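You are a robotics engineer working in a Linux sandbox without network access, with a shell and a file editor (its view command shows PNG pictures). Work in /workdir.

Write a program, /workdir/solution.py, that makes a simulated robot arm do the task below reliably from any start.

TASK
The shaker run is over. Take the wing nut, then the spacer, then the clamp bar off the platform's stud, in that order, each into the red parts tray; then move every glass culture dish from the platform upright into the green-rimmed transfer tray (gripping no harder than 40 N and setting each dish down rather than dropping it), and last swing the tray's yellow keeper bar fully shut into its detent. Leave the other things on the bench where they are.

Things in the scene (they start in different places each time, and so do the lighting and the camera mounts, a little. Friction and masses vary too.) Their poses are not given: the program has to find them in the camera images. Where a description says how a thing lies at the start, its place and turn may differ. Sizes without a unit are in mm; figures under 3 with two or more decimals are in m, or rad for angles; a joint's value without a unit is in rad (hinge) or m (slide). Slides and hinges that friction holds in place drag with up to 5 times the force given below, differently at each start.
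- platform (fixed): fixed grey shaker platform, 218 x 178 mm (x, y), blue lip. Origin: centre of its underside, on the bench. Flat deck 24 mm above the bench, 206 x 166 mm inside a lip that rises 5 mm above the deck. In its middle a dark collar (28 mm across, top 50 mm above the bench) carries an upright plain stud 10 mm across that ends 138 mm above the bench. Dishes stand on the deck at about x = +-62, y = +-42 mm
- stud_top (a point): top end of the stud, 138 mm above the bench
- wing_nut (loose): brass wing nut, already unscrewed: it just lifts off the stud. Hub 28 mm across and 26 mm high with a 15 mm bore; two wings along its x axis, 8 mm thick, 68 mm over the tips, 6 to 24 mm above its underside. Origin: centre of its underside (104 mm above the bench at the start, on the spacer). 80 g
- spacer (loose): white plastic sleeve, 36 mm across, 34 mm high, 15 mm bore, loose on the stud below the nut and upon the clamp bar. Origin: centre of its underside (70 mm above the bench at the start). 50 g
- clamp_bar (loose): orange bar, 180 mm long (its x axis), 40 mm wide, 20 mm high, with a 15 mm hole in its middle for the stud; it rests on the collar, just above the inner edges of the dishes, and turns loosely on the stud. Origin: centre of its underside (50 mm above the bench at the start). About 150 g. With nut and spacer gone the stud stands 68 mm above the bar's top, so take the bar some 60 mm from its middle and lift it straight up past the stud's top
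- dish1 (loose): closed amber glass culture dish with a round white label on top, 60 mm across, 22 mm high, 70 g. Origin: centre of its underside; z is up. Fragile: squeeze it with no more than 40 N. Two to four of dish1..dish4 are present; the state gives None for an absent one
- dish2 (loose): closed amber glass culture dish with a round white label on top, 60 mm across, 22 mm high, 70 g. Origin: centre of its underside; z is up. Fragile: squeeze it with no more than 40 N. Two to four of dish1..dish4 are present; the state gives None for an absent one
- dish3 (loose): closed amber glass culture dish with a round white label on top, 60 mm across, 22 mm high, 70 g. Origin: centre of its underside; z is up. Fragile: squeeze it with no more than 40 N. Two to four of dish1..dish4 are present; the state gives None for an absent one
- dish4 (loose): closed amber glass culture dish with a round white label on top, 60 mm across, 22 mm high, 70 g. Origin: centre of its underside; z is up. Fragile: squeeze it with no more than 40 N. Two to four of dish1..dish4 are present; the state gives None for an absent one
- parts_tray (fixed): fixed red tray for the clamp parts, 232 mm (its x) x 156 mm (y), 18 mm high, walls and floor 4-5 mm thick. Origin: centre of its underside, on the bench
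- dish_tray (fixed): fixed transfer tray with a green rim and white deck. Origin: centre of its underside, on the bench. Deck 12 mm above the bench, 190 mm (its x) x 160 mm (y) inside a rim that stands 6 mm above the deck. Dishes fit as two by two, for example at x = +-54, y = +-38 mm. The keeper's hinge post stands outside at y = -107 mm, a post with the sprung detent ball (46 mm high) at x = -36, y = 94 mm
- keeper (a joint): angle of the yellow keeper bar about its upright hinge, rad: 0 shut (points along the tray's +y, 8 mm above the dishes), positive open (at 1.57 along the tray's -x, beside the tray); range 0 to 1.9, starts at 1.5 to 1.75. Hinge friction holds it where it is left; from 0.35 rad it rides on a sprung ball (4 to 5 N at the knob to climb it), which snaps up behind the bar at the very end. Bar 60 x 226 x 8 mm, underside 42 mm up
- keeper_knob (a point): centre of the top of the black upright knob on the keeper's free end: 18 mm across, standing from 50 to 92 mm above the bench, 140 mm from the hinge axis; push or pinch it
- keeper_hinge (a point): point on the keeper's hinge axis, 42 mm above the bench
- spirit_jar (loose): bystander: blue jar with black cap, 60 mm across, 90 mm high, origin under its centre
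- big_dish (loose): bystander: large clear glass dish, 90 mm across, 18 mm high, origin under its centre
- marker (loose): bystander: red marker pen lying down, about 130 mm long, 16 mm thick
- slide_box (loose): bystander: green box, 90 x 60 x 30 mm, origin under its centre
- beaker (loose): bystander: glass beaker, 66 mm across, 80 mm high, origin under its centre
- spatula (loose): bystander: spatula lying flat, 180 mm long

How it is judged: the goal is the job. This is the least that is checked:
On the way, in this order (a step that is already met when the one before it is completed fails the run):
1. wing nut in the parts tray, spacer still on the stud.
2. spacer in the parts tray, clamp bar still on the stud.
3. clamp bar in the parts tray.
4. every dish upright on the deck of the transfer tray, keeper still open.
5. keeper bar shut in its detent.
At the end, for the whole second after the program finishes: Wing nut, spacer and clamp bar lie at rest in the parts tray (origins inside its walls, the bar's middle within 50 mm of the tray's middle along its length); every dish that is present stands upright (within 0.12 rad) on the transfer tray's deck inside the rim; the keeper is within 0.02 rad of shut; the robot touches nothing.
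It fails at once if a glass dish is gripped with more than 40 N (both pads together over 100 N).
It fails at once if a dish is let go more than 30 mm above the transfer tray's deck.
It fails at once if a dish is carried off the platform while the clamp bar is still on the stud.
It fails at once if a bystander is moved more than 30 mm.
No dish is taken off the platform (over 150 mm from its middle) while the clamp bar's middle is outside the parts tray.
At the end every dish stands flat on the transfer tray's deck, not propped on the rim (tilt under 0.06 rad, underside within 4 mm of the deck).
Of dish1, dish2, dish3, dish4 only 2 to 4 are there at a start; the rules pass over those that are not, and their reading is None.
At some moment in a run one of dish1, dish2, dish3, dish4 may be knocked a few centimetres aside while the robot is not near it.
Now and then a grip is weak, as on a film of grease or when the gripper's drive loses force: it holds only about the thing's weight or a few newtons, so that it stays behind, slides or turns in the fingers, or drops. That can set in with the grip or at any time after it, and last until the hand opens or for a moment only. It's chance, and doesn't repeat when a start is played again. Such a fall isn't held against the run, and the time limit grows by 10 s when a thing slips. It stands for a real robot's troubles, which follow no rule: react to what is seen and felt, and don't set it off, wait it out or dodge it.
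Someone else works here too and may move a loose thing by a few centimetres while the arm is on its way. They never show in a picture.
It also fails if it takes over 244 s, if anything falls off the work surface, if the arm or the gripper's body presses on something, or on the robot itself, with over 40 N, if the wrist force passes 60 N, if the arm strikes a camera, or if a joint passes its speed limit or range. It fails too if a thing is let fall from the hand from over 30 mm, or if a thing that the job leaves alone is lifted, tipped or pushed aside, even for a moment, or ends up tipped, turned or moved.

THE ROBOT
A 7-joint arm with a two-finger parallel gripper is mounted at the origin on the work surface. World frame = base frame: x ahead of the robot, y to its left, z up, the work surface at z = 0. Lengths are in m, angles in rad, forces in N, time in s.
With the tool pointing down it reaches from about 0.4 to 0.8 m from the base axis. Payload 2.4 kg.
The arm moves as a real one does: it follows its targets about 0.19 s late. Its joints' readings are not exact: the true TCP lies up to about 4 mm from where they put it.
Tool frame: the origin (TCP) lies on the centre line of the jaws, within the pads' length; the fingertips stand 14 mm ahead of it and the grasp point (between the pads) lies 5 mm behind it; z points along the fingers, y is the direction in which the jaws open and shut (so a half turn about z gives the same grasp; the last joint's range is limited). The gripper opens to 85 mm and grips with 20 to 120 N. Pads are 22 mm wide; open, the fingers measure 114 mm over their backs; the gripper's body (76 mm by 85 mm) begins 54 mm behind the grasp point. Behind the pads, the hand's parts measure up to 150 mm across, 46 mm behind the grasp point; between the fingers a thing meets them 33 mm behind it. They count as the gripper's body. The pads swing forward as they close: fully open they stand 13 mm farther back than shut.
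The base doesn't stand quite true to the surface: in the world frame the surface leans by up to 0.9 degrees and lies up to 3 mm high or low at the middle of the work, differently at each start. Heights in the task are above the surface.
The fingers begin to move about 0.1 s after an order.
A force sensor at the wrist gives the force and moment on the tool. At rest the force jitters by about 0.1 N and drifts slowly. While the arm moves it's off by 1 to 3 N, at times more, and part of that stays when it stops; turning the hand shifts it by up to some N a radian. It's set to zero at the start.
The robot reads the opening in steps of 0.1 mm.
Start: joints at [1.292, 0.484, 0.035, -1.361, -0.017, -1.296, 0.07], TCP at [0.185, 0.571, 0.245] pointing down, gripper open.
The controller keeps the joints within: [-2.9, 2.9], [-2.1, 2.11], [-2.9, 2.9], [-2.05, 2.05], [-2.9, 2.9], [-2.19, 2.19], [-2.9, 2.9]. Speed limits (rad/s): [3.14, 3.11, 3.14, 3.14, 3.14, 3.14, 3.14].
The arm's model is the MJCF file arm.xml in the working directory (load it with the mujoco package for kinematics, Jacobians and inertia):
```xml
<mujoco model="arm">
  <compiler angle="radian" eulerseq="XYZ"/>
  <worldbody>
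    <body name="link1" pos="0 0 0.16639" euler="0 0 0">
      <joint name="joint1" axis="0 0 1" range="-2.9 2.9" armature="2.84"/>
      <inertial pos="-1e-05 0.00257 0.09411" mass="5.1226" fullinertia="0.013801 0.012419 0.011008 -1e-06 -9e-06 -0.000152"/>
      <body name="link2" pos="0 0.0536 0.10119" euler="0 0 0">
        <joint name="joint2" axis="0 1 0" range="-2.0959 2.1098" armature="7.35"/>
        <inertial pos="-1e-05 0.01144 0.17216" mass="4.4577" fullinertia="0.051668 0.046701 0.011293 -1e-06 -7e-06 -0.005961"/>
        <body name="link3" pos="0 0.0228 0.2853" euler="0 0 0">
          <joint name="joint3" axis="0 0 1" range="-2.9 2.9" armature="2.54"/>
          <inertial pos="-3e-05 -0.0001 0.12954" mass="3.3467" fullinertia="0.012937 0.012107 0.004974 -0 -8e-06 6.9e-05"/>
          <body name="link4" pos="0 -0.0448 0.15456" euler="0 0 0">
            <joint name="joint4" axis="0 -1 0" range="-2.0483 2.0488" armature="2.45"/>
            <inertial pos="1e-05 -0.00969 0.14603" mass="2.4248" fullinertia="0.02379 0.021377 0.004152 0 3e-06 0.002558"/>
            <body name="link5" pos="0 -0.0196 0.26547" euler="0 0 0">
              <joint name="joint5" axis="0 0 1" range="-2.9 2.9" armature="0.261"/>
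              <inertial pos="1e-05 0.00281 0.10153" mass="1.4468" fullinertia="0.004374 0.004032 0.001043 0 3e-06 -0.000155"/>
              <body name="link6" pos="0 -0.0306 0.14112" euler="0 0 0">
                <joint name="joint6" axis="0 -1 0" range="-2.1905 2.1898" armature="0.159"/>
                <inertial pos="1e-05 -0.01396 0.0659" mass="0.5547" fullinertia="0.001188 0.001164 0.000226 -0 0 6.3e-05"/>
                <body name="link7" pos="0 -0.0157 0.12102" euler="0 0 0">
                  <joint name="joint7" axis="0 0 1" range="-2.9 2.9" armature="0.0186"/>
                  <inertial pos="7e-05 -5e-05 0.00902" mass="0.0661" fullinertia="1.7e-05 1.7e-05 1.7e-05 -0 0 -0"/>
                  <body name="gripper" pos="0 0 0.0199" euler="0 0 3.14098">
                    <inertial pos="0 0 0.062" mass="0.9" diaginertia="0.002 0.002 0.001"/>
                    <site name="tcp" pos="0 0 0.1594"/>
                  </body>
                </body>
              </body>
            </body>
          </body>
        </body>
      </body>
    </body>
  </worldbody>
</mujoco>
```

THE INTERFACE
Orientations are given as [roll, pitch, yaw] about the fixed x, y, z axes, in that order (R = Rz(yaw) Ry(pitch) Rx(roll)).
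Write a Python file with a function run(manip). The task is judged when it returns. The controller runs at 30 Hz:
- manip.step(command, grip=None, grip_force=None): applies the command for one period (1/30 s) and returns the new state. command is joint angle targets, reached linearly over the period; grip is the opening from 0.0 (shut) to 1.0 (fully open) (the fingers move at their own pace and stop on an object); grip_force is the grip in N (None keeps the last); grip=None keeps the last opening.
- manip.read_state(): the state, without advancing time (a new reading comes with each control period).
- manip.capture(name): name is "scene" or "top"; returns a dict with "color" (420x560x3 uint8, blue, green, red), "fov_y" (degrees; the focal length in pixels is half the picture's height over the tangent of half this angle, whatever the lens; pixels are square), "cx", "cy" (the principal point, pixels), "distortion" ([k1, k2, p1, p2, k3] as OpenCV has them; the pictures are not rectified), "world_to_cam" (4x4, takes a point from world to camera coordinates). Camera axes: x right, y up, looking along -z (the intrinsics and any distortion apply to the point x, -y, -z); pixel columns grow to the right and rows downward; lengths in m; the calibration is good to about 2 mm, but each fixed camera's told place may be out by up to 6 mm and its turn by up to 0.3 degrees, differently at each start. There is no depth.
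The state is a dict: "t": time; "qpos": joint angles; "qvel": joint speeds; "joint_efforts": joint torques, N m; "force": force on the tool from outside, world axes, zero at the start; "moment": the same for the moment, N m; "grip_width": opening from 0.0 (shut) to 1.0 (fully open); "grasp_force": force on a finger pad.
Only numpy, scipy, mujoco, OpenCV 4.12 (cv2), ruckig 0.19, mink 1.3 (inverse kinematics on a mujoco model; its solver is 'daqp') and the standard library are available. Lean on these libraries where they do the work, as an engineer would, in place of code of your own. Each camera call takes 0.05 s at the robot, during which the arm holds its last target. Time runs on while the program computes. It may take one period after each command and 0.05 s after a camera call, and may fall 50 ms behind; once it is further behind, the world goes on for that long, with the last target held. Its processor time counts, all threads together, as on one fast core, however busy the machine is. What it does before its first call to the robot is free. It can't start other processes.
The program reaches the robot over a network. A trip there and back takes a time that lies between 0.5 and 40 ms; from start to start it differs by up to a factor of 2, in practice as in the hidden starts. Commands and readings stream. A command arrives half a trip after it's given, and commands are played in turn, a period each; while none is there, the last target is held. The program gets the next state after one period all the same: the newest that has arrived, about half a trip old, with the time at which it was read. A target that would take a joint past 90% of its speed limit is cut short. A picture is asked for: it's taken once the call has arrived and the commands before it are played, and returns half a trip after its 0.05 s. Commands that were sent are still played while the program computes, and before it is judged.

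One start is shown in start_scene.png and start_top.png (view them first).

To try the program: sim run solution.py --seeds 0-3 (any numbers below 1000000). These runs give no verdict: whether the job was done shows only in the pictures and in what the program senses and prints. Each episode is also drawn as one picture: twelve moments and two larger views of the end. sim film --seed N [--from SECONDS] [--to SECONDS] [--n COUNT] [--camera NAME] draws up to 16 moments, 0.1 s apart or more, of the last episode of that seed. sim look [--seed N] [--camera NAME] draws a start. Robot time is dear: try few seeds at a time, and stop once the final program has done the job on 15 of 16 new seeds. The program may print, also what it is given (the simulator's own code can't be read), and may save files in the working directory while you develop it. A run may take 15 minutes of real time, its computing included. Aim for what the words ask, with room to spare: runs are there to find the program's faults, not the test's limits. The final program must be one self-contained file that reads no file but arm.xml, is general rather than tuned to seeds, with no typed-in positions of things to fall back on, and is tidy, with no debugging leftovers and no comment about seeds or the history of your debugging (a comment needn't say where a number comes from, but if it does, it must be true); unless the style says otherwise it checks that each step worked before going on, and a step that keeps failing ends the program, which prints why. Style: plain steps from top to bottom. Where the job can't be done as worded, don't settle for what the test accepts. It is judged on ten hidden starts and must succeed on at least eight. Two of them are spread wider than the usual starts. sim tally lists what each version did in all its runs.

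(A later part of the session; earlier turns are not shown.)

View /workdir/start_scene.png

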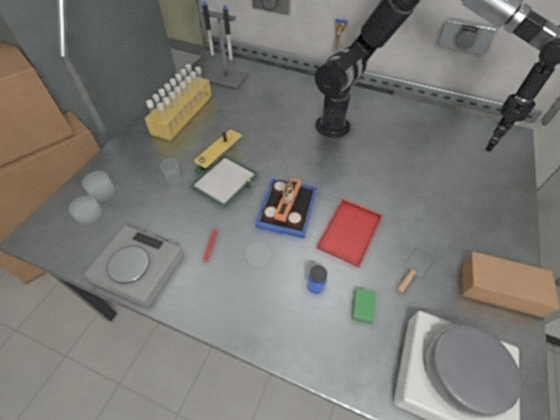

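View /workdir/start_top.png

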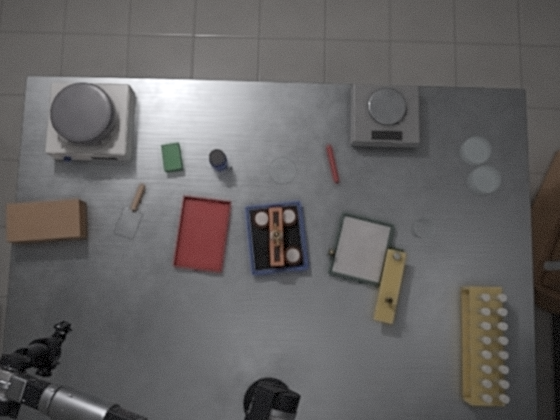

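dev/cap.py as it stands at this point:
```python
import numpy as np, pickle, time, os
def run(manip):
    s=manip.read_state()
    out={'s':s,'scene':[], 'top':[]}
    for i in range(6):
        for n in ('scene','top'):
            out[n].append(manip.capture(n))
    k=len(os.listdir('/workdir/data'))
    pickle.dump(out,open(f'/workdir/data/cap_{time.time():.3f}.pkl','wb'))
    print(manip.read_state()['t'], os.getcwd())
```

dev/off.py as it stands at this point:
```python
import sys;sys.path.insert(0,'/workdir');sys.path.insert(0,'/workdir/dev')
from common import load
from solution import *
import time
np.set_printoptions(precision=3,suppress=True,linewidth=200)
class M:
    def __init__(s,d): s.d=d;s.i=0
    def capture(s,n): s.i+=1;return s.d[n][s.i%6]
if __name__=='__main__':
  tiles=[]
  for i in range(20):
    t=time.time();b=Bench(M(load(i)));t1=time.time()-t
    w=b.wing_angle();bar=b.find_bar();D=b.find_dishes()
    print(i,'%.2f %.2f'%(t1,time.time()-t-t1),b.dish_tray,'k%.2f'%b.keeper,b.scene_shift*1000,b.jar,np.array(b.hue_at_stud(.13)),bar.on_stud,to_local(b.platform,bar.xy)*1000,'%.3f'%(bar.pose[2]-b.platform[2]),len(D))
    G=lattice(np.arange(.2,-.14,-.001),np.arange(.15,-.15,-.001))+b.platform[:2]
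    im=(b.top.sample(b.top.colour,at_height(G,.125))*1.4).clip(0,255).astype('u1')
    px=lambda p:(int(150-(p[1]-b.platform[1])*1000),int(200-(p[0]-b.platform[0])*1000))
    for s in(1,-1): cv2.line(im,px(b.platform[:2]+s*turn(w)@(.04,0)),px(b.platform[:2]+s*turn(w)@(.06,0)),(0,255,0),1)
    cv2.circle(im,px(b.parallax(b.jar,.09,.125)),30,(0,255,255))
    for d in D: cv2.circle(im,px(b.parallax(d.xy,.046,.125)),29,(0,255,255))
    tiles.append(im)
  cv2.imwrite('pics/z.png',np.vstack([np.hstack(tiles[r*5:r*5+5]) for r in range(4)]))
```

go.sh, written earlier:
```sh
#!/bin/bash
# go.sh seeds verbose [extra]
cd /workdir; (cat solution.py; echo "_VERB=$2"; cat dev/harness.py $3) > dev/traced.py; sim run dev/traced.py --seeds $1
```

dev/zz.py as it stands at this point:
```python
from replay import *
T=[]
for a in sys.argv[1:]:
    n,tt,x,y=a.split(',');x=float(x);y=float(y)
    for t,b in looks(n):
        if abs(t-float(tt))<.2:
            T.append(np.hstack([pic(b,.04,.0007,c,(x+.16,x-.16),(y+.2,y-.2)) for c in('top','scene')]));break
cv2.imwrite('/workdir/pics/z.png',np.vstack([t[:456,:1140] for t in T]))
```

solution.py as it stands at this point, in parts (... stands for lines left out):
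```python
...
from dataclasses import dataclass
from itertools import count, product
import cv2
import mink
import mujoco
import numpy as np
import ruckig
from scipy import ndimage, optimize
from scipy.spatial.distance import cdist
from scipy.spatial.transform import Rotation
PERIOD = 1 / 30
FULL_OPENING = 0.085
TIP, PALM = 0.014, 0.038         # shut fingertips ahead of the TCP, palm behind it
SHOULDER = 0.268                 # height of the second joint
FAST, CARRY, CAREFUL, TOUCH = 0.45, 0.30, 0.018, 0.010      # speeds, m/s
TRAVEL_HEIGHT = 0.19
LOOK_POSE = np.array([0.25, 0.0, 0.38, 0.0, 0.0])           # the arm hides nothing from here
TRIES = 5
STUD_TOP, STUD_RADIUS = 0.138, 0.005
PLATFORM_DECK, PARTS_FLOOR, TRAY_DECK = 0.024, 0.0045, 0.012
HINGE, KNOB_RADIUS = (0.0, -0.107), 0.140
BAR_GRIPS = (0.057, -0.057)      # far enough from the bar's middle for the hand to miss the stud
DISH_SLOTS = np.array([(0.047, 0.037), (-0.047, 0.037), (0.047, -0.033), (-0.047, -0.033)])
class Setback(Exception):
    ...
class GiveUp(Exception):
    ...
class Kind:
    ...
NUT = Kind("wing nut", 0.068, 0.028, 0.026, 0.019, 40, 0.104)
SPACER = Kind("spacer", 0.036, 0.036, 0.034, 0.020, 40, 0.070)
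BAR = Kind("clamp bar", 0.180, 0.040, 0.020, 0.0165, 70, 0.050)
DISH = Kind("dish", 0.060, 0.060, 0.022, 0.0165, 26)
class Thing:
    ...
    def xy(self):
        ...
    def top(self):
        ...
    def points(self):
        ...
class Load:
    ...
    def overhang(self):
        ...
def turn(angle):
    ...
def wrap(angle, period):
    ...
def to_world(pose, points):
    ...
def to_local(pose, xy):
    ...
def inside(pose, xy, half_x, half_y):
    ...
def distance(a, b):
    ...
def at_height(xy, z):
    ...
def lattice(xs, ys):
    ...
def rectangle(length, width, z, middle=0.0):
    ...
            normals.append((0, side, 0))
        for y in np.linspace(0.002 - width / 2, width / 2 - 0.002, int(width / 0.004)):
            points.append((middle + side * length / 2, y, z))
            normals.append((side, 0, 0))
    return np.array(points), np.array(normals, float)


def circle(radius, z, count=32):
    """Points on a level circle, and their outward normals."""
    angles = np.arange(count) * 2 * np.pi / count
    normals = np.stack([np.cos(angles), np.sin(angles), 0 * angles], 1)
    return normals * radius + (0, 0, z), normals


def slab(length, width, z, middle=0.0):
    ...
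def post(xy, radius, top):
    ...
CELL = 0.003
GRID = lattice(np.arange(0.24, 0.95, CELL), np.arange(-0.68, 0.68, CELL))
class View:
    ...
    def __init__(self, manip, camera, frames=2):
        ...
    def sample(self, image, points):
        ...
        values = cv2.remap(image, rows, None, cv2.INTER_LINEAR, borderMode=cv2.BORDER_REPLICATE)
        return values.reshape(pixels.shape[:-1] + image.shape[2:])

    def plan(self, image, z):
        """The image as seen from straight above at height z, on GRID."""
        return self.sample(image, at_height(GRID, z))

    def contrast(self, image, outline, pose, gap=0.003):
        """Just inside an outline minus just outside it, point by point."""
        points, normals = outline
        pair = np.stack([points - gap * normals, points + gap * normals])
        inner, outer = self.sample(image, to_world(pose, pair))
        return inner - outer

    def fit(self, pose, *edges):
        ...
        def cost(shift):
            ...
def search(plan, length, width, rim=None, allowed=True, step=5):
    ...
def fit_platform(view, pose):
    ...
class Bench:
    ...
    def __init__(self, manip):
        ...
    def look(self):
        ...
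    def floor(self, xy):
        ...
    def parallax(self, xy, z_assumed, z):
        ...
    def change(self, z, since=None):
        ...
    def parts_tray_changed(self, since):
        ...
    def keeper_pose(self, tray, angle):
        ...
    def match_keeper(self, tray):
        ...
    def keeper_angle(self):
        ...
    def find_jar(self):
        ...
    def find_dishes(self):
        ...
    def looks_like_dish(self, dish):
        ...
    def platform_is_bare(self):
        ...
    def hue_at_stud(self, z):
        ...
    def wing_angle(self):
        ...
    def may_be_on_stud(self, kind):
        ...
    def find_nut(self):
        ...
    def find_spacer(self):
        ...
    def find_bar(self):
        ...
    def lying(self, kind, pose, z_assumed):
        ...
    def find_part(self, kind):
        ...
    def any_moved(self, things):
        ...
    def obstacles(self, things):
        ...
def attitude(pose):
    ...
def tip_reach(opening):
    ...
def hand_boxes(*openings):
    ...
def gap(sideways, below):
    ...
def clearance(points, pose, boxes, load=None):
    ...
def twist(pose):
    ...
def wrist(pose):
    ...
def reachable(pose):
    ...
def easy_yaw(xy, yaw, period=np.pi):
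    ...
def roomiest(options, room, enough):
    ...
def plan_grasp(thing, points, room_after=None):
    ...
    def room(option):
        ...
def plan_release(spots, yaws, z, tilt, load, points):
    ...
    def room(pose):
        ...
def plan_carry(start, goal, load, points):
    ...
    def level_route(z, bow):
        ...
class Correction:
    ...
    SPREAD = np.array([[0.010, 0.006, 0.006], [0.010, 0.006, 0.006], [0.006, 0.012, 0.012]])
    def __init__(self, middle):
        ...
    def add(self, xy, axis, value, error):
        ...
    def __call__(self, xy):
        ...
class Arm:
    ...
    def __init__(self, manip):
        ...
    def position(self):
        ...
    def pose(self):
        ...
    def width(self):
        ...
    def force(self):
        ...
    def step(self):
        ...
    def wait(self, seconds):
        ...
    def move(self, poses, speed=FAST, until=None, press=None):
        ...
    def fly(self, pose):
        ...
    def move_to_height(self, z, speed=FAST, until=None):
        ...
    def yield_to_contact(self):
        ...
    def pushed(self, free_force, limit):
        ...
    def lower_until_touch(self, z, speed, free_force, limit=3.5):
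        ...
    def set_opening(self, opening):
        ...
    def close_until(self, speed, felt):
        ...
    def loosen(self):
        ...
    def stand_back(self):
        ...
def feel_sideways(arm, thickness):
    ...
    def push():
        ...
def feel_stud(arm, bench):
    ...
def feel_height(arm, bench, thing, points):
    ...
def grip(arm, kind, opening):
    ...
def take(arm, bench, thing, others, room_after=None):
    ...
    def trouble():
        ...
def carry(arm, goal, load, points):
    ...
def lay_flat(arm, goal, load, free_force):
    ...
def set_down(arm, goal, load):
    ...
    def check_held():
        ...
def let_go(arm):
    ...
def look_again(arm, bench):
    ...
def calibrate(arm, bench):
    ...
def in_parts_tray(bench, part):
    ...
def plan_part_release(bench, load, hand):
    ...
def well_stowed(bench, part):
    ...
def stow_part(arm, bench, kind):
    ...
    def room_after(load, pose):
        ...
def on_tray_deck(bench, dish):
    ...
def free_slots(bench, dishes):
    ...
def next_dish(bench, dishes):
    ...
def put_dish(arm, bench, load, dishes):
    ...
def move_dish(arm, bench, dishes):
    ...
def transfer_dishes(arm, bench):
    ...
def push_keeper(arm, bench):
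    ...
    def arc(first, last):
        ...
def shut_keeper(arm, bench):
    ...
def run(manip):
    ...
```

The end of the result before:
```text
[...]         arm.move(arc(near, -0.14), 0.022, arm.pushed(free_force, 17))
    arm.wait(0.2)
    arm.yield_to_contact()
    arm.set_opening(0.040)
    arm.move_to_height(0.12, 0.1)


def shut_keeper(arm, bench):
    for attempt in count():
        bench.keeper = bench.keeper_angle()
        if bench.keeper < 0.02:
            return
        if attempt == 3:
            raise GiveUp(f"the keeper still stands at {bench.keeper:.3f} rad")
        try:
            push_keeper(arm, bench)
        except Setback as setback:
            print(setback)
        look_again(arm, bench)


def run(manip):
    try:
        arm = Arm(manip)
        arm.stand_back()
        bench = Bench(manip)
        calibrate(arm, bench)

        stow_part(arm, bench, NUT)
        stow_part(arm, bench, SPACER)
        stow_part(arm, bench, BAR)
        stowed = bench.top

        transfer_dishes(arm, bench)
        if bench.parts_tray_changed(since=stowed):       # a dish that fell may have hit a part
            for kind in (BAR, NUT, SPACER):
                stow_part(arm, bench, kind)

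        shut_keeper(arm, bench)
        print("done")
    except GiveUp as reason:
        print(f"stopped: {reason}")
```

```bash
cd /workdir; python - <<'E'
exec(open('dev/ed.py').read())
rep("def circle(radius, z, count=32)","def circle(radius, z, number=32)")
rep("np.arange(count) * 2 * np.pi / count","np.arange(number) * 2 * np.pi / number")
rep("pose, gap=0.003)","pose, span=0.003)")
rep("points - gap * normals, points + gap * normals","points - span * normals, points + span * normals")
save()
E
sim run dev/cap.py --seeds 300-329 | tail -1; i=20; for f in $(ls data/cap_*|sort); do mv $f data/s$i.pkl; i=$((i+1)); done
cat > dev/mg.py <<'E'
from off import *
import solution
sr=solution.search;out=[]
def s2(plan,l,w,rim=None,allowed=True,step=5):
    r=sr(plan,l,w,rim,allowed,step)
    if l>.19: out.append((r[1],sr(plan,l,w,rim,allowed&(distance(GRID,r[0])>.06),10)[1]))
    return r
solution.search=s2
rows=[];tiles=[]
for i in range(50):
    out.clear();b=Bench(M(load(i)));n=b.find_nut();bar=b.find_bar();red,yel=b.hue_at_stud(.13)
    rows.append([*np.ravel(out),b.match_keeper(b.dish_tray)[1],b.keeper,np.hypot(*b.scene_shift),yel,yel/red,n.on_stud,bar.on_stud,*b.platform,*b.parts_tray,*b.dish_tray])
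    if i>=20:
        G=lattice(np.arange(.85,.28,-.003),np.arange(.52,-.52,-.003));im=(b.top.sample(b.top.colour,at_height(G,.03))*1.2).clip(0,255).astype('u1')
        for p in b.obstacles([])[::3]:
            q=b.parallax(p[:2],p[2],.03);cv2.circle(im,(int((.52-q[1])/.003+.5),int((.85-q[0])/.003+.5)),0,(0,255,255))
        tiles.append(im)
rows=np.array(rows,float);print(rows.min(0));print(rows.max(0));print((rows[:,4]/rows[:,5]).min())
cv2.imwrite('pics/z.png',np.vstack([np.hstack(tiles[r*5:r*5+5]) for r in range(6)]))
E
python dev/mg.py
```

View /workdir/pics/z.png

```text
30 run
[ 0.075  0.027  0.273  0.177  0.013  0.005  0.086  1.522  0.001  0.117  0.728  1.     1.     0.398 -0.086 -0.434  0.38  -0.079 -0.147  0.431 -0.337 -0.248]
[ 0.115  0.045  0.345  0.218  0.031  0.011  0.152  1.754  0.018  0.214  1.611  1.     1.     0.652  0.353  0.577  0.68   0.405  0.137  0.665 -0.152  0.045]
2.2980136488795555
```

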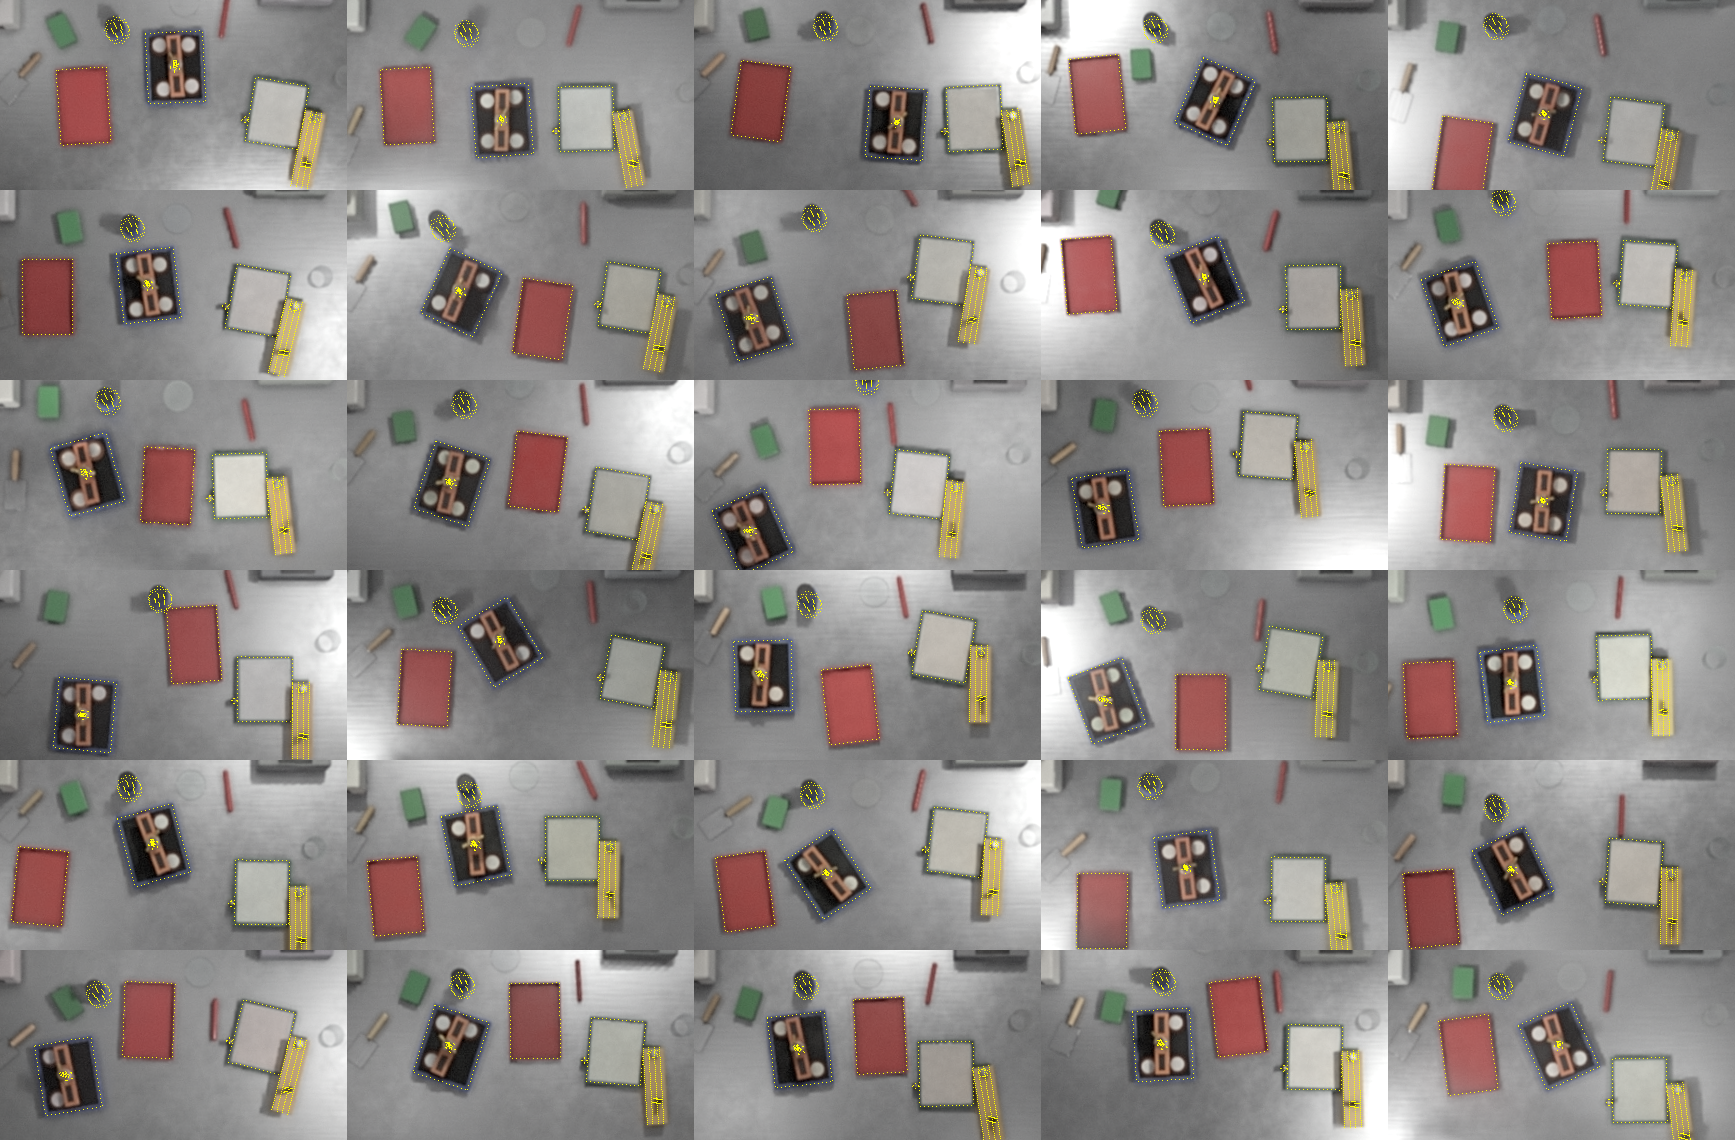

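```bash
cd /workdir && sed -n 1,560p solution.py
```

```bash
cd /workdir && sed -n 561,1250p solution.py | head -c 29000
```

```bash
cd /workdir && cat dev/go.sh dev/harness.py; sim tally
```

```text
"""Unclamp the shaker platform, move its dishes to the transfer tray and shut the keeper.

Things are found in the top camera's picture. The offset between that picture and the hand is
measured by feeling the stud. Every move of a thing starts with a new look and ends with a
set-down by touch; the next look checks it. The job itself is in run(), at the end.

Lengths are in m, heights are above the bench. A thing's pose is (x, y, yaw). A hand pose is
(x, y, z, yaw, tilt): the jaws open across the yaw direction and tilt is about the jaws' axis.
"""
from dataclasses import dataclass
from itertools import count, product

import cv2
import mink
import mujoco
import numpy as np
import ruckig
from scipy import ndimage, optimize
from scipy.spatial.distance import cdist
from scipy.spatial.transform import Rotation

PERIOD = 1 / 30
FULL_OPENING = 0.085
TIP, PALM = 0.014, 0.038         # shut fingertips ahead of the TCP, palm behind it
SHOULDER = 0.268                 # height of the second joint
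FAST, CARRY, CAREFUL, TOUCH = 0.45, 0.30, 0.018, 0.010      # speeds, m/s
TRAVEL_HEIGHT = 0.19
LOOK_POSE = np.array([0.25, 0.0, 0.38, 0.0, 0.0])           # the arm hides nothing from here
TRIES = 5

STUD_TOP, STUD_RADIUS = 0.138, 0.005
PLATFORM_DECK, PARTS_FLOOR, TRAY_DECK = 0.024, 0.0045, 0.012
HINGE, KNOB_RADIUS = (0.0, -0.107), 0.140
BAR_GRIPS = (0.057, -0.057)      # far enough from the bar's middle for the hand to miss the stud
DISH_SLOTS = np.array([(0.047, 0.037), (-0.047, 0.037), (0.047, -0.033), (-0.047, -0.033)])


class Setback(Exception):
    """A step did not work; it may be tried again after a new look."""


class GiveUp(Exception):
    """The job cannot go on."""


@dataclass(frozen=True)
class Kind:
    name: str
    length: float
    width: float         # across the jaws
    height: float
    grip_height: float   # TCP above the underside
    force: float
    on_stud: float = 0   # height of the underside while on the stud


NUT = Kind("wing nut", 0.068, 0.028, 0.026, 0.019, 40, 0.104)
SPACER = Kind("spacer", 0.036, 0.036, 0.034, 0.020, 40, 0.070)
BAR = Kind("clamp bar", 0.180, 0.040, 0.020, 0.0165, 70, 0.050)
DISH = Kind("dish", 0.060, 0.060, 0.022, 0.0165, 26)


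@dataclass(eq=False)
class Thing:
    kind: Kind
    pose: np.ndarray
    z: float             # height of the underside
    on_stud: bool = False

    @property
    def xy(self):
        return self.pose[:2]

    @property
    def top(self):
        return self.z + self.kind.height

    def points(self):
        """Points on its top."""
        kind = self.kind
        points = [circle(r * kind.width / 2, self.top)[0] for r in (0.3, 0.65, 1)]
        if kind.length > kind.width:
            points.append(slab(kind.length, kind.width if kind is BAR else 0.008, self.top))
        return to_world(self.pose, np.vstack(points))


@dataclass
class Load:
    """How a thing sits in the hand."""
    kind: Kind
    offset: float        # its middle, along the hand's x
    drop: float          # its underside, below the TCP

    @property
    def overhang(self):
        """How far its end would hang down if it turned in the fingers."""
        return self.kind.length / 2 + abs(self.offset)


# ---------------------------------------------------------------- plane geometry

def turn(angle):
    c, s = np.cos(angle), np.sin(angle)
    return np.array([[c, -s], [s, c]])


def wrap(angle, period):
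    return (angle + period / 2) % period - period / 2


def to_world(pose, points):
    out = np.array(points, float)
    out[..., :2] = out[..., :2] @ turn(pose[2]).T + pose[:2]
    return out


def to_local(pose, xy):
    return (np.asarray(xy)[..., :2] - pose[:2]) @ turn(pose[2])


def inside(pose, xy, half_x, half_y):
    return (np.abs(to_local(pose, xy)) < (half_x, half_y)).all(-1)


def distance(a, b):
    return np.linalg.norm(np.asarray(a)[..., :2] - np.asarray(b)[..., :2], axis=-1)


def at_height(xy, z):
    xy = np.asarray(xy, float)[..., :2]
    return np.concatenate([xy, np.full(xy.shape[:-1] + (1,), z)], -1)


def lattice(xs, ys):
    return np.stack(np.meshgrid(xs, ys, indexing="ij"), -1)


def rectangle(length, width, z, middle=0.0):
    """Points on a level rectangle's outline, and their outward normals."""
    points, normals = [], []
    for side in (-1, 1):
        for x in np.linspace(0.002 - length / 2, length / 2 - 0.002, int(length / 0.004)):
            points.append((middle + x, side * width / 2, z))
            normals.append((0, side, 0))
        for y in np.linspace(0.002 - width / 2, width / 2 - 0.002, int(width / 0.004)):
            points.append((middle + side * length / 2, y, z))
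            normals.append((side, 0, 0))
    return np.array(points), np.array(normals, float)


def circle(radius, z, number=32):
    """Points on a level circle, and their outward normals."""
    angles = np.arange(number) * 2 * np.pi / number
    normals = np.stack([np.cos(angles), np.sin(angles), 0 * angles], 1)
    return normals * radius + (0, 0, z), normals


def slab(length, width, z, middle=0.0):
    """Points that fill a level rectangle."""
    xs = middle + np.linspace(-length / 2, length / 2, int(length / 0.006) + 2)
    ys = np.linspace(-width / 2, width / 2, int(width / 0.006) + 2)
    return at_height(lattice(xs, ys), z).reshape(-1, 3)


def post(xy, radius, top):
    """Points on an upright cylinder."""
    rings = [circle(radius, z, 8 + int(radius / 0.002))[0] for z in np.arange(top, 0.02, -0.012)]
    return np.vstack(rings) + (*xy[:2], 0)


# ---------------------------------------------------------------- pictures

CELL = 0.003
GRID = lattice(np.arange(0.24, 0.95, CELL), np.arange(-0.68, 0.68, CELL))


class View:
    """One camera's picture, white-balanced on the grey bench and sampled at world points."""

    def __init__(self, manip, camera, frames=2):
        shots = [manip.capture(camera) for _ in range(frames)]
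        shot = shots[0]
        self.world_to_cam = np.asarray(shot["world_to_cam"])
        self.distortion = shot["distortion"]
        self.centre = np.array([shot["cx"], shot["cy"]])
        self.focal = shot["color"].shape[0] / 2 / np.tan(np.radians(shot["fov_y"]) / 2)
        colour = np.mean([s["color"] for s in shots], 0, dtype=np.float32)
        bench = self.sample(colour, at_height(GRID[::4, ::4], 0)).reshape(-1, 3) + 1
        self.colour = colour / np.median(bench / bench.mean(1, keepdims=True), 0)
        b, g, r = cv2.split(self.colour)
        self.light = 0.114 * b + 0.587 * g + 0.299 * r
        # Colour differences place edges; divided by the brightness they ignore shadows.
        self.r_g, self.g_b = r - g, g - b
        brightness = cv2.GaussianBlur(self.light, (0, 0), 1.2) + 10
        self.red, self.yellow = self.r_g / brightness, self.g_b / brightness

    def sample(self, image, points):
        cam = points @ self.world_to_cam[:3, :3].T + self.world_to_cam[:3, 3]
        ideal = cam[..., :2] / cam[..., 2:] * (-1, 1)
        r2 = (ideal ** 2).sum(-1, keepdims=True)
        k1, k2, _, _, k3 = self.distortion
        pixels = self.centre + self.focal * ideal * (1 + r2 * (k1 + r2 * (k2 + r2 * k3)))
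        rows = pixels.astype(np.float32).reshape(-1, pixels.shape[-2], 2)
        values = cv2.remap(image, rows, None, cv2.INTER_LINEAR, borderMode=cv2.BORDER_REPLICATE)
        return values.reshape(pixels.shape[:-1] + image.shape[2:])

    def plan(self, image, z):
        """The image as seen from straight above at height z, on GRID."""
        return self.sample(image, at_height(GRID, z))

    def contrast(self, image, outline, pose, span=0.003):
        """Just inside an outline minus just outside it, point by point."""
        points, normals = outline
        pair = np.stack([points - span * normals, points + span * normals])
        inner, outer = self.sample(image, to_world(pose, pair))
        return inner - outer

    def fit(self, pose, *edges):
        """The nearby pose that best lays outlines on edges, each (image, outline, step size)."""
        unit = np.array([0.001, 0.001, 0.01])

        def cost(shift):
            return -sum(np.tanh(self.contrast(image, outline, pose + shift * unit) / step).mean()
                        for image, outline, step in edges)

        options = dict(initial_simplex=np.vstack([np.zeros(3), 2 * np.eye(3)]),
                       xatol=0.1, fatol=1e-3, maxfev=150)
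        best = optimize.minimize(cost, np.zeros(3), method="Nelder-Mead", options=options)
        return pose + best.x * unit


def search(plan, length, width, rim=None, allowed=True, step=5):
    """Pose and score of the rectangle (or only its rim) that stands out most in a plan."""
    reach = int((np.hypot(length, width) / 2 + 0.02) / CELL)
    cells = lattice(*[np.arange(-reach, reach + 1) * CELL] * 2)
    best = None, -np.inf
    for yaw in np.radians(np.arange(-90, 90, step)):
        beyond = (np.abs(cells @ turn(yaw)) - (length / 2, width / 2)).max(-1)
        on = beyond < 0 if rim is None else np.abs(beyond) < rim
        off = ~on & (np.abs(beyond) < 0.018)
        score = cv2.filter2D(plan, -1, np.float32(on / on.sum() - off / off.sum())) * allowed
        cell = np.unravel_index(score.argmax(), score.shape)
        if score[cell] > best[1]:
            best = np.append(GRID[cell], yaw), score[cell]
    return best


def fit_platform(view, pose):
    """Fit the dark mat's edge and the blue lip's outside, at the sizes they show in pictures."""
    return view.fit(pose, (view.light, rectangle(0.194, 0.153, 0.025), -60),
                    (view.g_b, rectangle(0.226, 0.186, 0.020), -40))


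class Bench:
    """What the cameras show: the fixtures, found once, and loose things, found at each look."""

    def __init__(self, manip):
        self.manip = manip
        self.parts = {}                  # where each clamp part was last seen
        self.look()
        top = self.first = self.top

        pose, score = search(top.plan(np.clip(-top.yellow, 0, 0.2), 0.027), 0.214, 0.174, rim=0.006)
        if score < 0.04:
            raise GiveUp("the platform is not in the picture")
        self.platform = fit_platform(top, pose)

        pose, score = search(top.plan(np.clip(top.red, 0, 0.4), 0.015), 0.232, 0.156)
        if score < 0.12:
            raise GiveUp("the parts tray is not in the picture")
        self.parts_tray = top.fit(pose, (top.r_g, rectangle(0.232, 0.156, 0.012), 80))

        green = np.clip(np.minimum(-top.red, 0.02 + 3 * top.yellow), 0, 0.06)
        pose, score = search(top.plan(green, 0.018), 0.198, 0.168, rim=0.005,
                             allowed=distance(GRID, self.platform) > 0.15)
        if score < 0.005:
            raise GiveUp("the transfer tray is not in the picture")
        self.dish_tray = top.fit(pose, (top.light, rectangle(0.183, 0.152, 0.015), 80))
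        # The tray is the same after a half turn but for its keeper, which starts open.
        flipped = self.dish_tray + (0, 0, np.pi)
        self.dish_tray = max(self.dish_tray, flipped, key=lambda tray: self.match_keeper(tray)[1])
        self.keeper = self.keeper_angle()

        # The two cameras are out by different amounts; this lays the second one on the first.
        shifts = lattice(*[np.arange(-0.03, 0.031, 0.003)] * 2).reshape(-1, 2)
        lip = rectangle(0.212, 0.172, 0.027)[0]
        blue = self.scene.sample(-self.scene.yellow, to_world(self.platform, lip)
                                 + at_height(shifts, 0)[:, None]).mean(1)
        rough = self.platform + np.append(shifts[blue.argmax()], 0)
        self.scene_shift = (fit_platform(self.scene, rough) - self.platform)[:2]

        self.jar = self.find_jar()

    def look(self):
        self.top, self.scene = View(self.manip, "top"), View(self.manip, "scene")

    def floor(self, xy):
        """Height of the fixed surface at a place."""
        if inside(self.platform, xy, 0.109, 0.089):
            return PLATFORM_DECK
        if inside(self.parts_tray, xy, 0.116, 0.078):
            return PARTS_FLOOR
        return TRAY_DECK if inside(self.dish_tray, xy, 0.099, 0.084) else 0.0

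    def parallax(self, xy, z_assumed, z):
        """Where a point found at an assumed height is, given its true height."""
        camera = np.linalg.inv(self.top.world_to_cam)[:3, 3]
        return camera[:2] + (xy - camera[:2]) * (camera[2] - z) / (camera[2] - z_assumed)

    def change(self, z, since=None):
        """How much each cell of the plan differs from an earlier view, by default the first."""
        return np.abs(self.top.plan(self.top.colour - (since or self.first).colour, z)).max(-1)

    def parts_tray_changed(self, since):
        change = ndimage.uniform_filter(self.change(0.03, since), 5)
        return change[inside(self.parts_tray, GRID, 0.116, 0.078)].max() > 25

    def keeper_pose(self, tray, angle):
        return np.append(to_world(tray, HINGE), tray[2] + np.pi / 2 + angle)

    def match_keeper(self, tray):
        bar = rectangle(0.226, 0.060, 0.048, middle=0.094)
        angles = np.arange(-0.1, 2.0, 0.02)
        scores = [self.top.contrast(self.top.yellow, bar, self.keeper_pose(tray, a), 0.005).mean()
                  for a in angles]
        return angles[np.argmax(scores)], max(scores)

    def keeper_angle(self):
        angle, score = self.match_keeper(self.dish_tray)
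        if score < 0.05:
            raise GiveUp("the keeper is not in the picture")
        bar = rectangle(0.227, 0.061, 0.048, middle=0.094)
        pose = self.top.fit(self.keeper_pose(self.dish_tray, angle), (self.top.g_b, bar, 80))
        return pose[2] - self.dish_tray[2] - np.pi / 2

    def find_jar(self):
        """The jar is the one tall bystander that may stand beside the platform."""
        plan = self.top.plan(self.top.light, 0.09)
        cap = 1 - ndimage.uniform_filter(plan, 11) / (ndimage.uniform_filter(plan, 31) + 1)
        blue = ndimage.uniform_filter(self.top.plan(-self.top.yellow, 0.07), 21)
        score = np.clip(cap, 0, 1) * blue * ~inside(self.platform, GRID, 0.125, 0.105)
        return GRID[np.unravel_index(score.argmax(), score.shape)]

    def find_dishes(self):
        """A dish shows as a round white label that is brighter than the glass all around it."""
        top = self.top
        light = np.log(top.plan(top.light, 0.035) + 10)
        steps = []
        for normal in circle(1, 0, 16)[1][:, :2]:
            inner, outer = (np.roll(light, -np.round(r * normal / CELL).astype(int), (0, 1))
                            for r in (0.017, 0.027))
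            steps.append(np.minimum(inner, light) - outer)
        score = np.sort(steps, 0)[3:8].mean(0)
        candidates = (score > 0.12) & (score == ndimage.maximum_filter(score, 21))
        candidates &= inside(self.platform, GRID, 0.109, 0.089) | (
            ndimage.uniform_filter(self.change(0.035), 19) > 12)
        candidates &= (distance(GRID, self.platform) > 0.033) & (light > np.median(light) - 0.6)
        if SPACER in self.parts and not self.parts[SPACER].on_stud:
            candidates &= distance(GRID, self.parts[SPACER].xy) > 0.025
        dishes = []
        for xy in GRID[candidates]:
            dish = self.lying(DISH, np.append(xy, 0), 0.035)
            dish.pose = top.fit(dish.pose, (top.light, circle(0.0215, dish.top), 80))
            if self.looks_like_dish(dish):
                dishes.append(dish)
        return dishes

    def looks_like_dish(self, dish):
        """White right to its middle, with darker glass around."""
        radii = (0.002, 0.013, 0.0215, 0.0265)
        rings = to_world(dish.pose, [circle(r, dish.top)[0] for r in radii])
        middle, label, edge, glass = self.top.sample(self.top.light, rings) + 1
        _, label_red, _, glass_red = self.top.sample(self.top.red, rings)
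        on_platform = dish.z == PLATFORM_DECK
        if (middle.mean() < 0.7 * np.median(label) or abs(np.median(label_red)) > 0.12
                or np.quantile(glass / label, 0.6 if on_platform else 0.75) > 0.7):
            return False
        if on_platform and self.may_be_on_stud(BAR):
            # A fallen spacer on its side is neither round nor ringed with amber.
            amber = np.quantile(glass_red, 0.3) - np.median(label_red)
            return np.std(edge / label) < 0.11 or amber > 0.05
        return True

    def platform_is_bare(self):
        """No bright patch is left on the dark mat."""
        light = self.top.plan(self.top.light, PLATFORM_DECK + DISH.height)
        spots = ndimage.gaussian_filter(light, 2.5) - ndimage.gaussian_filter(light, 8)
        mat = inside(self.platform, GRID, 0.078, 0.058) & (distance(GRID, self.platform) > 0.035)
        return spots[mat].max() < 25

    def hue_at_stud(self, z):
        """Redness and yellowness of whatever is uppermost on the stud."""
        top = self.top
        ring = to_world(self.platform, circle(0.011, z)[0])
        return np.median(top.sample(top.red, ring)), np.median(top.sample(top.yellow, ring))

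    def wing_angle(self):
        """Direction of the wings of the nut on the stud, from both cameras."""
        angles = np.radians(np.arange(0, 180, 4))
        radii = np.r_[np.arange(-0.031, -0.018, 0.002), np.arange(0.019, 0.032, 0.002)]
        spokes = radii[:, None] * np.stack([np.cos(angles), np.sin(angles)], 1)[:, None]
        score = 0
        for view, shift in ((self.top, 0), (self.scene, self.scene_shift)):
            points = at_height(spokes + self.platform[:2] + shift, 0.125)
            score += view.sample(view.yellow - 0.5 * np.abs(view.red), points).mean(1)
        return angles[score.argmax()]

    def may_be_on_stud(self, kind):
        return kind not in self.parts or self.parts[kind].on_stud

    def find_nut(self):
        top = self.top
        red, yellow = self.hue_at_stud(0.130)
        if self.may_be_on_stud(NUT) and yellow > max(0.08, 0.6 * red):
            return Thing(NUT, np.append(self.platform[:2], self.wing_angle()), NUT.on_stud, True)
        brass = top.plan(np.clip(top.yellow - 0.25 * np.abs(top.red), 0, 0.3), 0.03)
        allowed = ndimage.uniform_filter(self.change(0.03), 11) > 12
        allowed &= distance(GRID, self.platform) > 0.025
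        if BAR in self.parts:
            allowed &= ~inside(self.parts[BAR].pose, GRID, 0.095, 0.025)
        pose, score = search(brass, 0.060, 0.016, allowed=allowed, step=7.5)
        return self.lying(NUT, pose, 0.03) if score > 0.045 else None

    def find_spacer(self):
        top = self.top
        if self.may_be_on_stud(SPACER) and self.hue_at_stud(0.104)[0] < 0.15:
            return Thing(SPACER, self.platform.copy(), SPACER.on_stud, True)
        # In the red tray any new white is the spacer; elsewhere it may also be a dish's label.
        white = top.plan(top.colour.min(-1) * (top.yellow < 0.1), 0.035)
        gain = np.maximum(white - top.plan(self.first.colour.min(-1), 0.035), 0)
        score = ndimage.gaussian_filter(gain * inside(self.parts_tray, GRID, 0.116, 0.078), 3.5)
        if score.max() < 28:
            white *= np.clip(self.change(0.035) / 15 - 0.5, 0, 1)
            white[distance(GRID, self.platform) < 0.018] = 0
            white[inside(self.dish_tray, GRID, 0.1, 0.085)] = 0
            for dish in self.find_dishes():
                if dish.z == PLATFORM_DECK:
                    white[distance(GRID, dish.xy) < 0.029] = 0
            score = ndimage.gaussian_filter(white, 3.5)
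            if score.max() < 35:
                return None
        cell = np.unravel_index(score.argmax(), score.shape)
        return self.lying(SPACER, np.append(GRID[cell], 0), 0.035)

    def find_bar(self):
        top = self.top
        orange = np.clip(np.minimum(top.red, 2.5 * top.yellow), 0, 0.4)
        new = ndimage.uniform_filter(self.change(0.05), 11) > 12
        pose, _ = search(top.plan(orange, 0.05), 0.180, 0.040,
                         allowed=new | (distance(GRID, self.platform) < 0.02))
        stations = lattice(np.linspace(-0.08, 0.08, 17), np.linspace(-0.016, 0.016, 9))
        along = top.sample(orange, to_world(pose, at_height(stations, 0.05))).max(1)
        if np.quantile(along, 0.3) < 0.6 * max(np.quantile(along, 0.85), 0.2):
            return None
        outline = rectangle(0.180, 0.040, 0.05)
        pose = top.fit(pose, (top.g_b, outline, 40), (top.colour[..., 2].copy(), outline, 120))
        raised = self.parallax(pose[:2], 0.05, BAR.on_stud + BAR.height)
        if distance(raised, self.platform) < 0.012:
            return Thing(BAR, np.append(raised, pose[2]), BAR.on_stud, True)
        return self.lying(BAR, pose, 0.05)

    def lying(self, kind, pose, z_assumed):
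        """A thing on the fixed surface, from its pose in the plan at an assumed height."""
        z = self.floor(pose[:2])
        xy = self.parallax(pose[:2], z_assumed, z + kind.height)
        return Thing(kind, np.append(xy, pose[2]), z)

    def find_part(self, kind):
        part = {NUT: self.find_nut, SPACER: self.find_spacer, BAR: self.find_bar}[kind]()
        if part:
            self.parts[kind] = part
        return part

    def any_moved(self, things):
        """Has one of these shifted since the last look? The scene camera sees under the hand."""
        now = View(self.manip, "scene", frames=1)
        cells = lattice(*[np.arange(-36, 37) * 0.002] * 2)
        for thing in things:
            points = at_height(cells + thing.xy + self.scene_shift, thing.top)
            before = self.scene.sample(self.scene.light, points)[22:-22, 22:-22]
            match = cv2.matchTemplate(now.sample(now.light, points), before, cv2.TM_CCOEFF_NORMED)
            if match.max() > max(0.65, match[21:24, 21:24].max() + 0.12):
                return True
        return False

    def obstacles(self, things):
        """Points on the fixtures, the jar and the given things."""
        keeper = self.keeper_pose(self.dish_tray, self.keeper)
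        clouds = [
            to_world(self.platform, rectangle(0.212, 0.172, 0.029)[0]),
            post(self.platform, STUD_RADIUS, STUD_TOP), post(self.platform, 0.014, 0.050),
            to_world(self.parts_tray, rectangle(0.227, 0.151, 0.018)[0]),
            to_world(self.dish_tray, rectangle(0.194, 0.164, 0.018)[0]),
            post(to_world(self.dish_tray, (-0.036, 0.094)), 0.008, 0.046),
            to_world(keeper, slab(0.226, 0.060, 0.050, middle=0.094)), post(keeper, 0.012, 0.060),
            post(to_world(keeper, (KNOB_RADIUS, 0)), 0.009, 0.092),
            post(self.jar, 0.034, 0.090), post(self.jar, 0.015, 0.090)]
        return np.vstack(clouds + [thing.points() for thing in things])


# ---------------------------------------------------------------- room for the hand

def attitude(pose):
    return Rotation.from_euler("xyz", [np.pi, pose[4], pose[3]]).as_matrix()


def tip_reach(opening):
    """Fingertips ahead of the TCP; the pads swing back as they open."""
    return TIP - 0.013 * (opening / FULL_OPENING) ** 2.6


def hand_boxes(*openings):
    """The hand in its own frame, as boxes (half x, least |y|, most |y|, front z) with no back."""
    boxes = [(0.020, 0, 0.045, -PALM), (0.038, 0, 0.043, -0.059), (0.020, 0, 0.075, -0.045)]
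    for opening in openings:
        pad, tip = opening / 2, tip_reach(opening)
        boxes += [(0.011, pad, pad + 0.0145, tip), (0.016, pad, pad + 0.025, tip - 0.036)]
    return np.array(boxes)


def gap(sideways, below):
    """Signed distance to a solid. Heights are known better than places, so they count triple."""
    parts = np.stack([*sideways, 3 * below])
    return (np.linalg.norm(np.maximum(parts, 0), axis=0) + np.minimum(parts.max(0), 0)).min()


def clearance(points, pose, boxes, load=None):
    """Least room between points and the hand, with its load, at a pose."""
    points = points[distance(points, pose) < (0.19 if load and load.kind is BAR else 0.13)]
    if not len(points):
        return np.inf
    points = points - pose[:3]
    x, y, z = (points @ attitude(pose)).T
    half_x, near, far, front = boxes.T[..., None]
    room = gap((np.abs(x) - half_x, np.maximum(near - np.abs(y), np.abs(y) - far)), z - front)
    if load:
        kind = load.kind
        x, y = (points[:, :2] @ turn(pose[3]) - (load.offset, 0)).T
        sideways = ((np.abs(x) - kind.length / 2, np.abs(y) - kind.width / 2)
                    if kind.length > kind.width else (np.hypot(x, y) - kind.width / 2,))
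        room = min(room, gap(sideways, -load.drop - points[:, 2]))
    return room


def twist(pose):
    """Roughly how far a hand pose turns the last joint from its middle."""
    return pose[..., 3] - np.arctan2(pose[..., 1], pose[..., 0]) + 0.25


def wrist(pose):
    return pose[:3] - 0.30 * attitude(pose)[:, 2]


def reachable(pose):
    return 0.385 < np.hypot(*wrist(pose)[:2]) < 0.81 and abs(twist(pose)) < 2.1


def easy_yaw(xy, yaw, period=np.pi):
    """The equivalent yaw that twists the last joint least."""
    excess = twist(np.array([*xy[:2], 0, yaw]))
```

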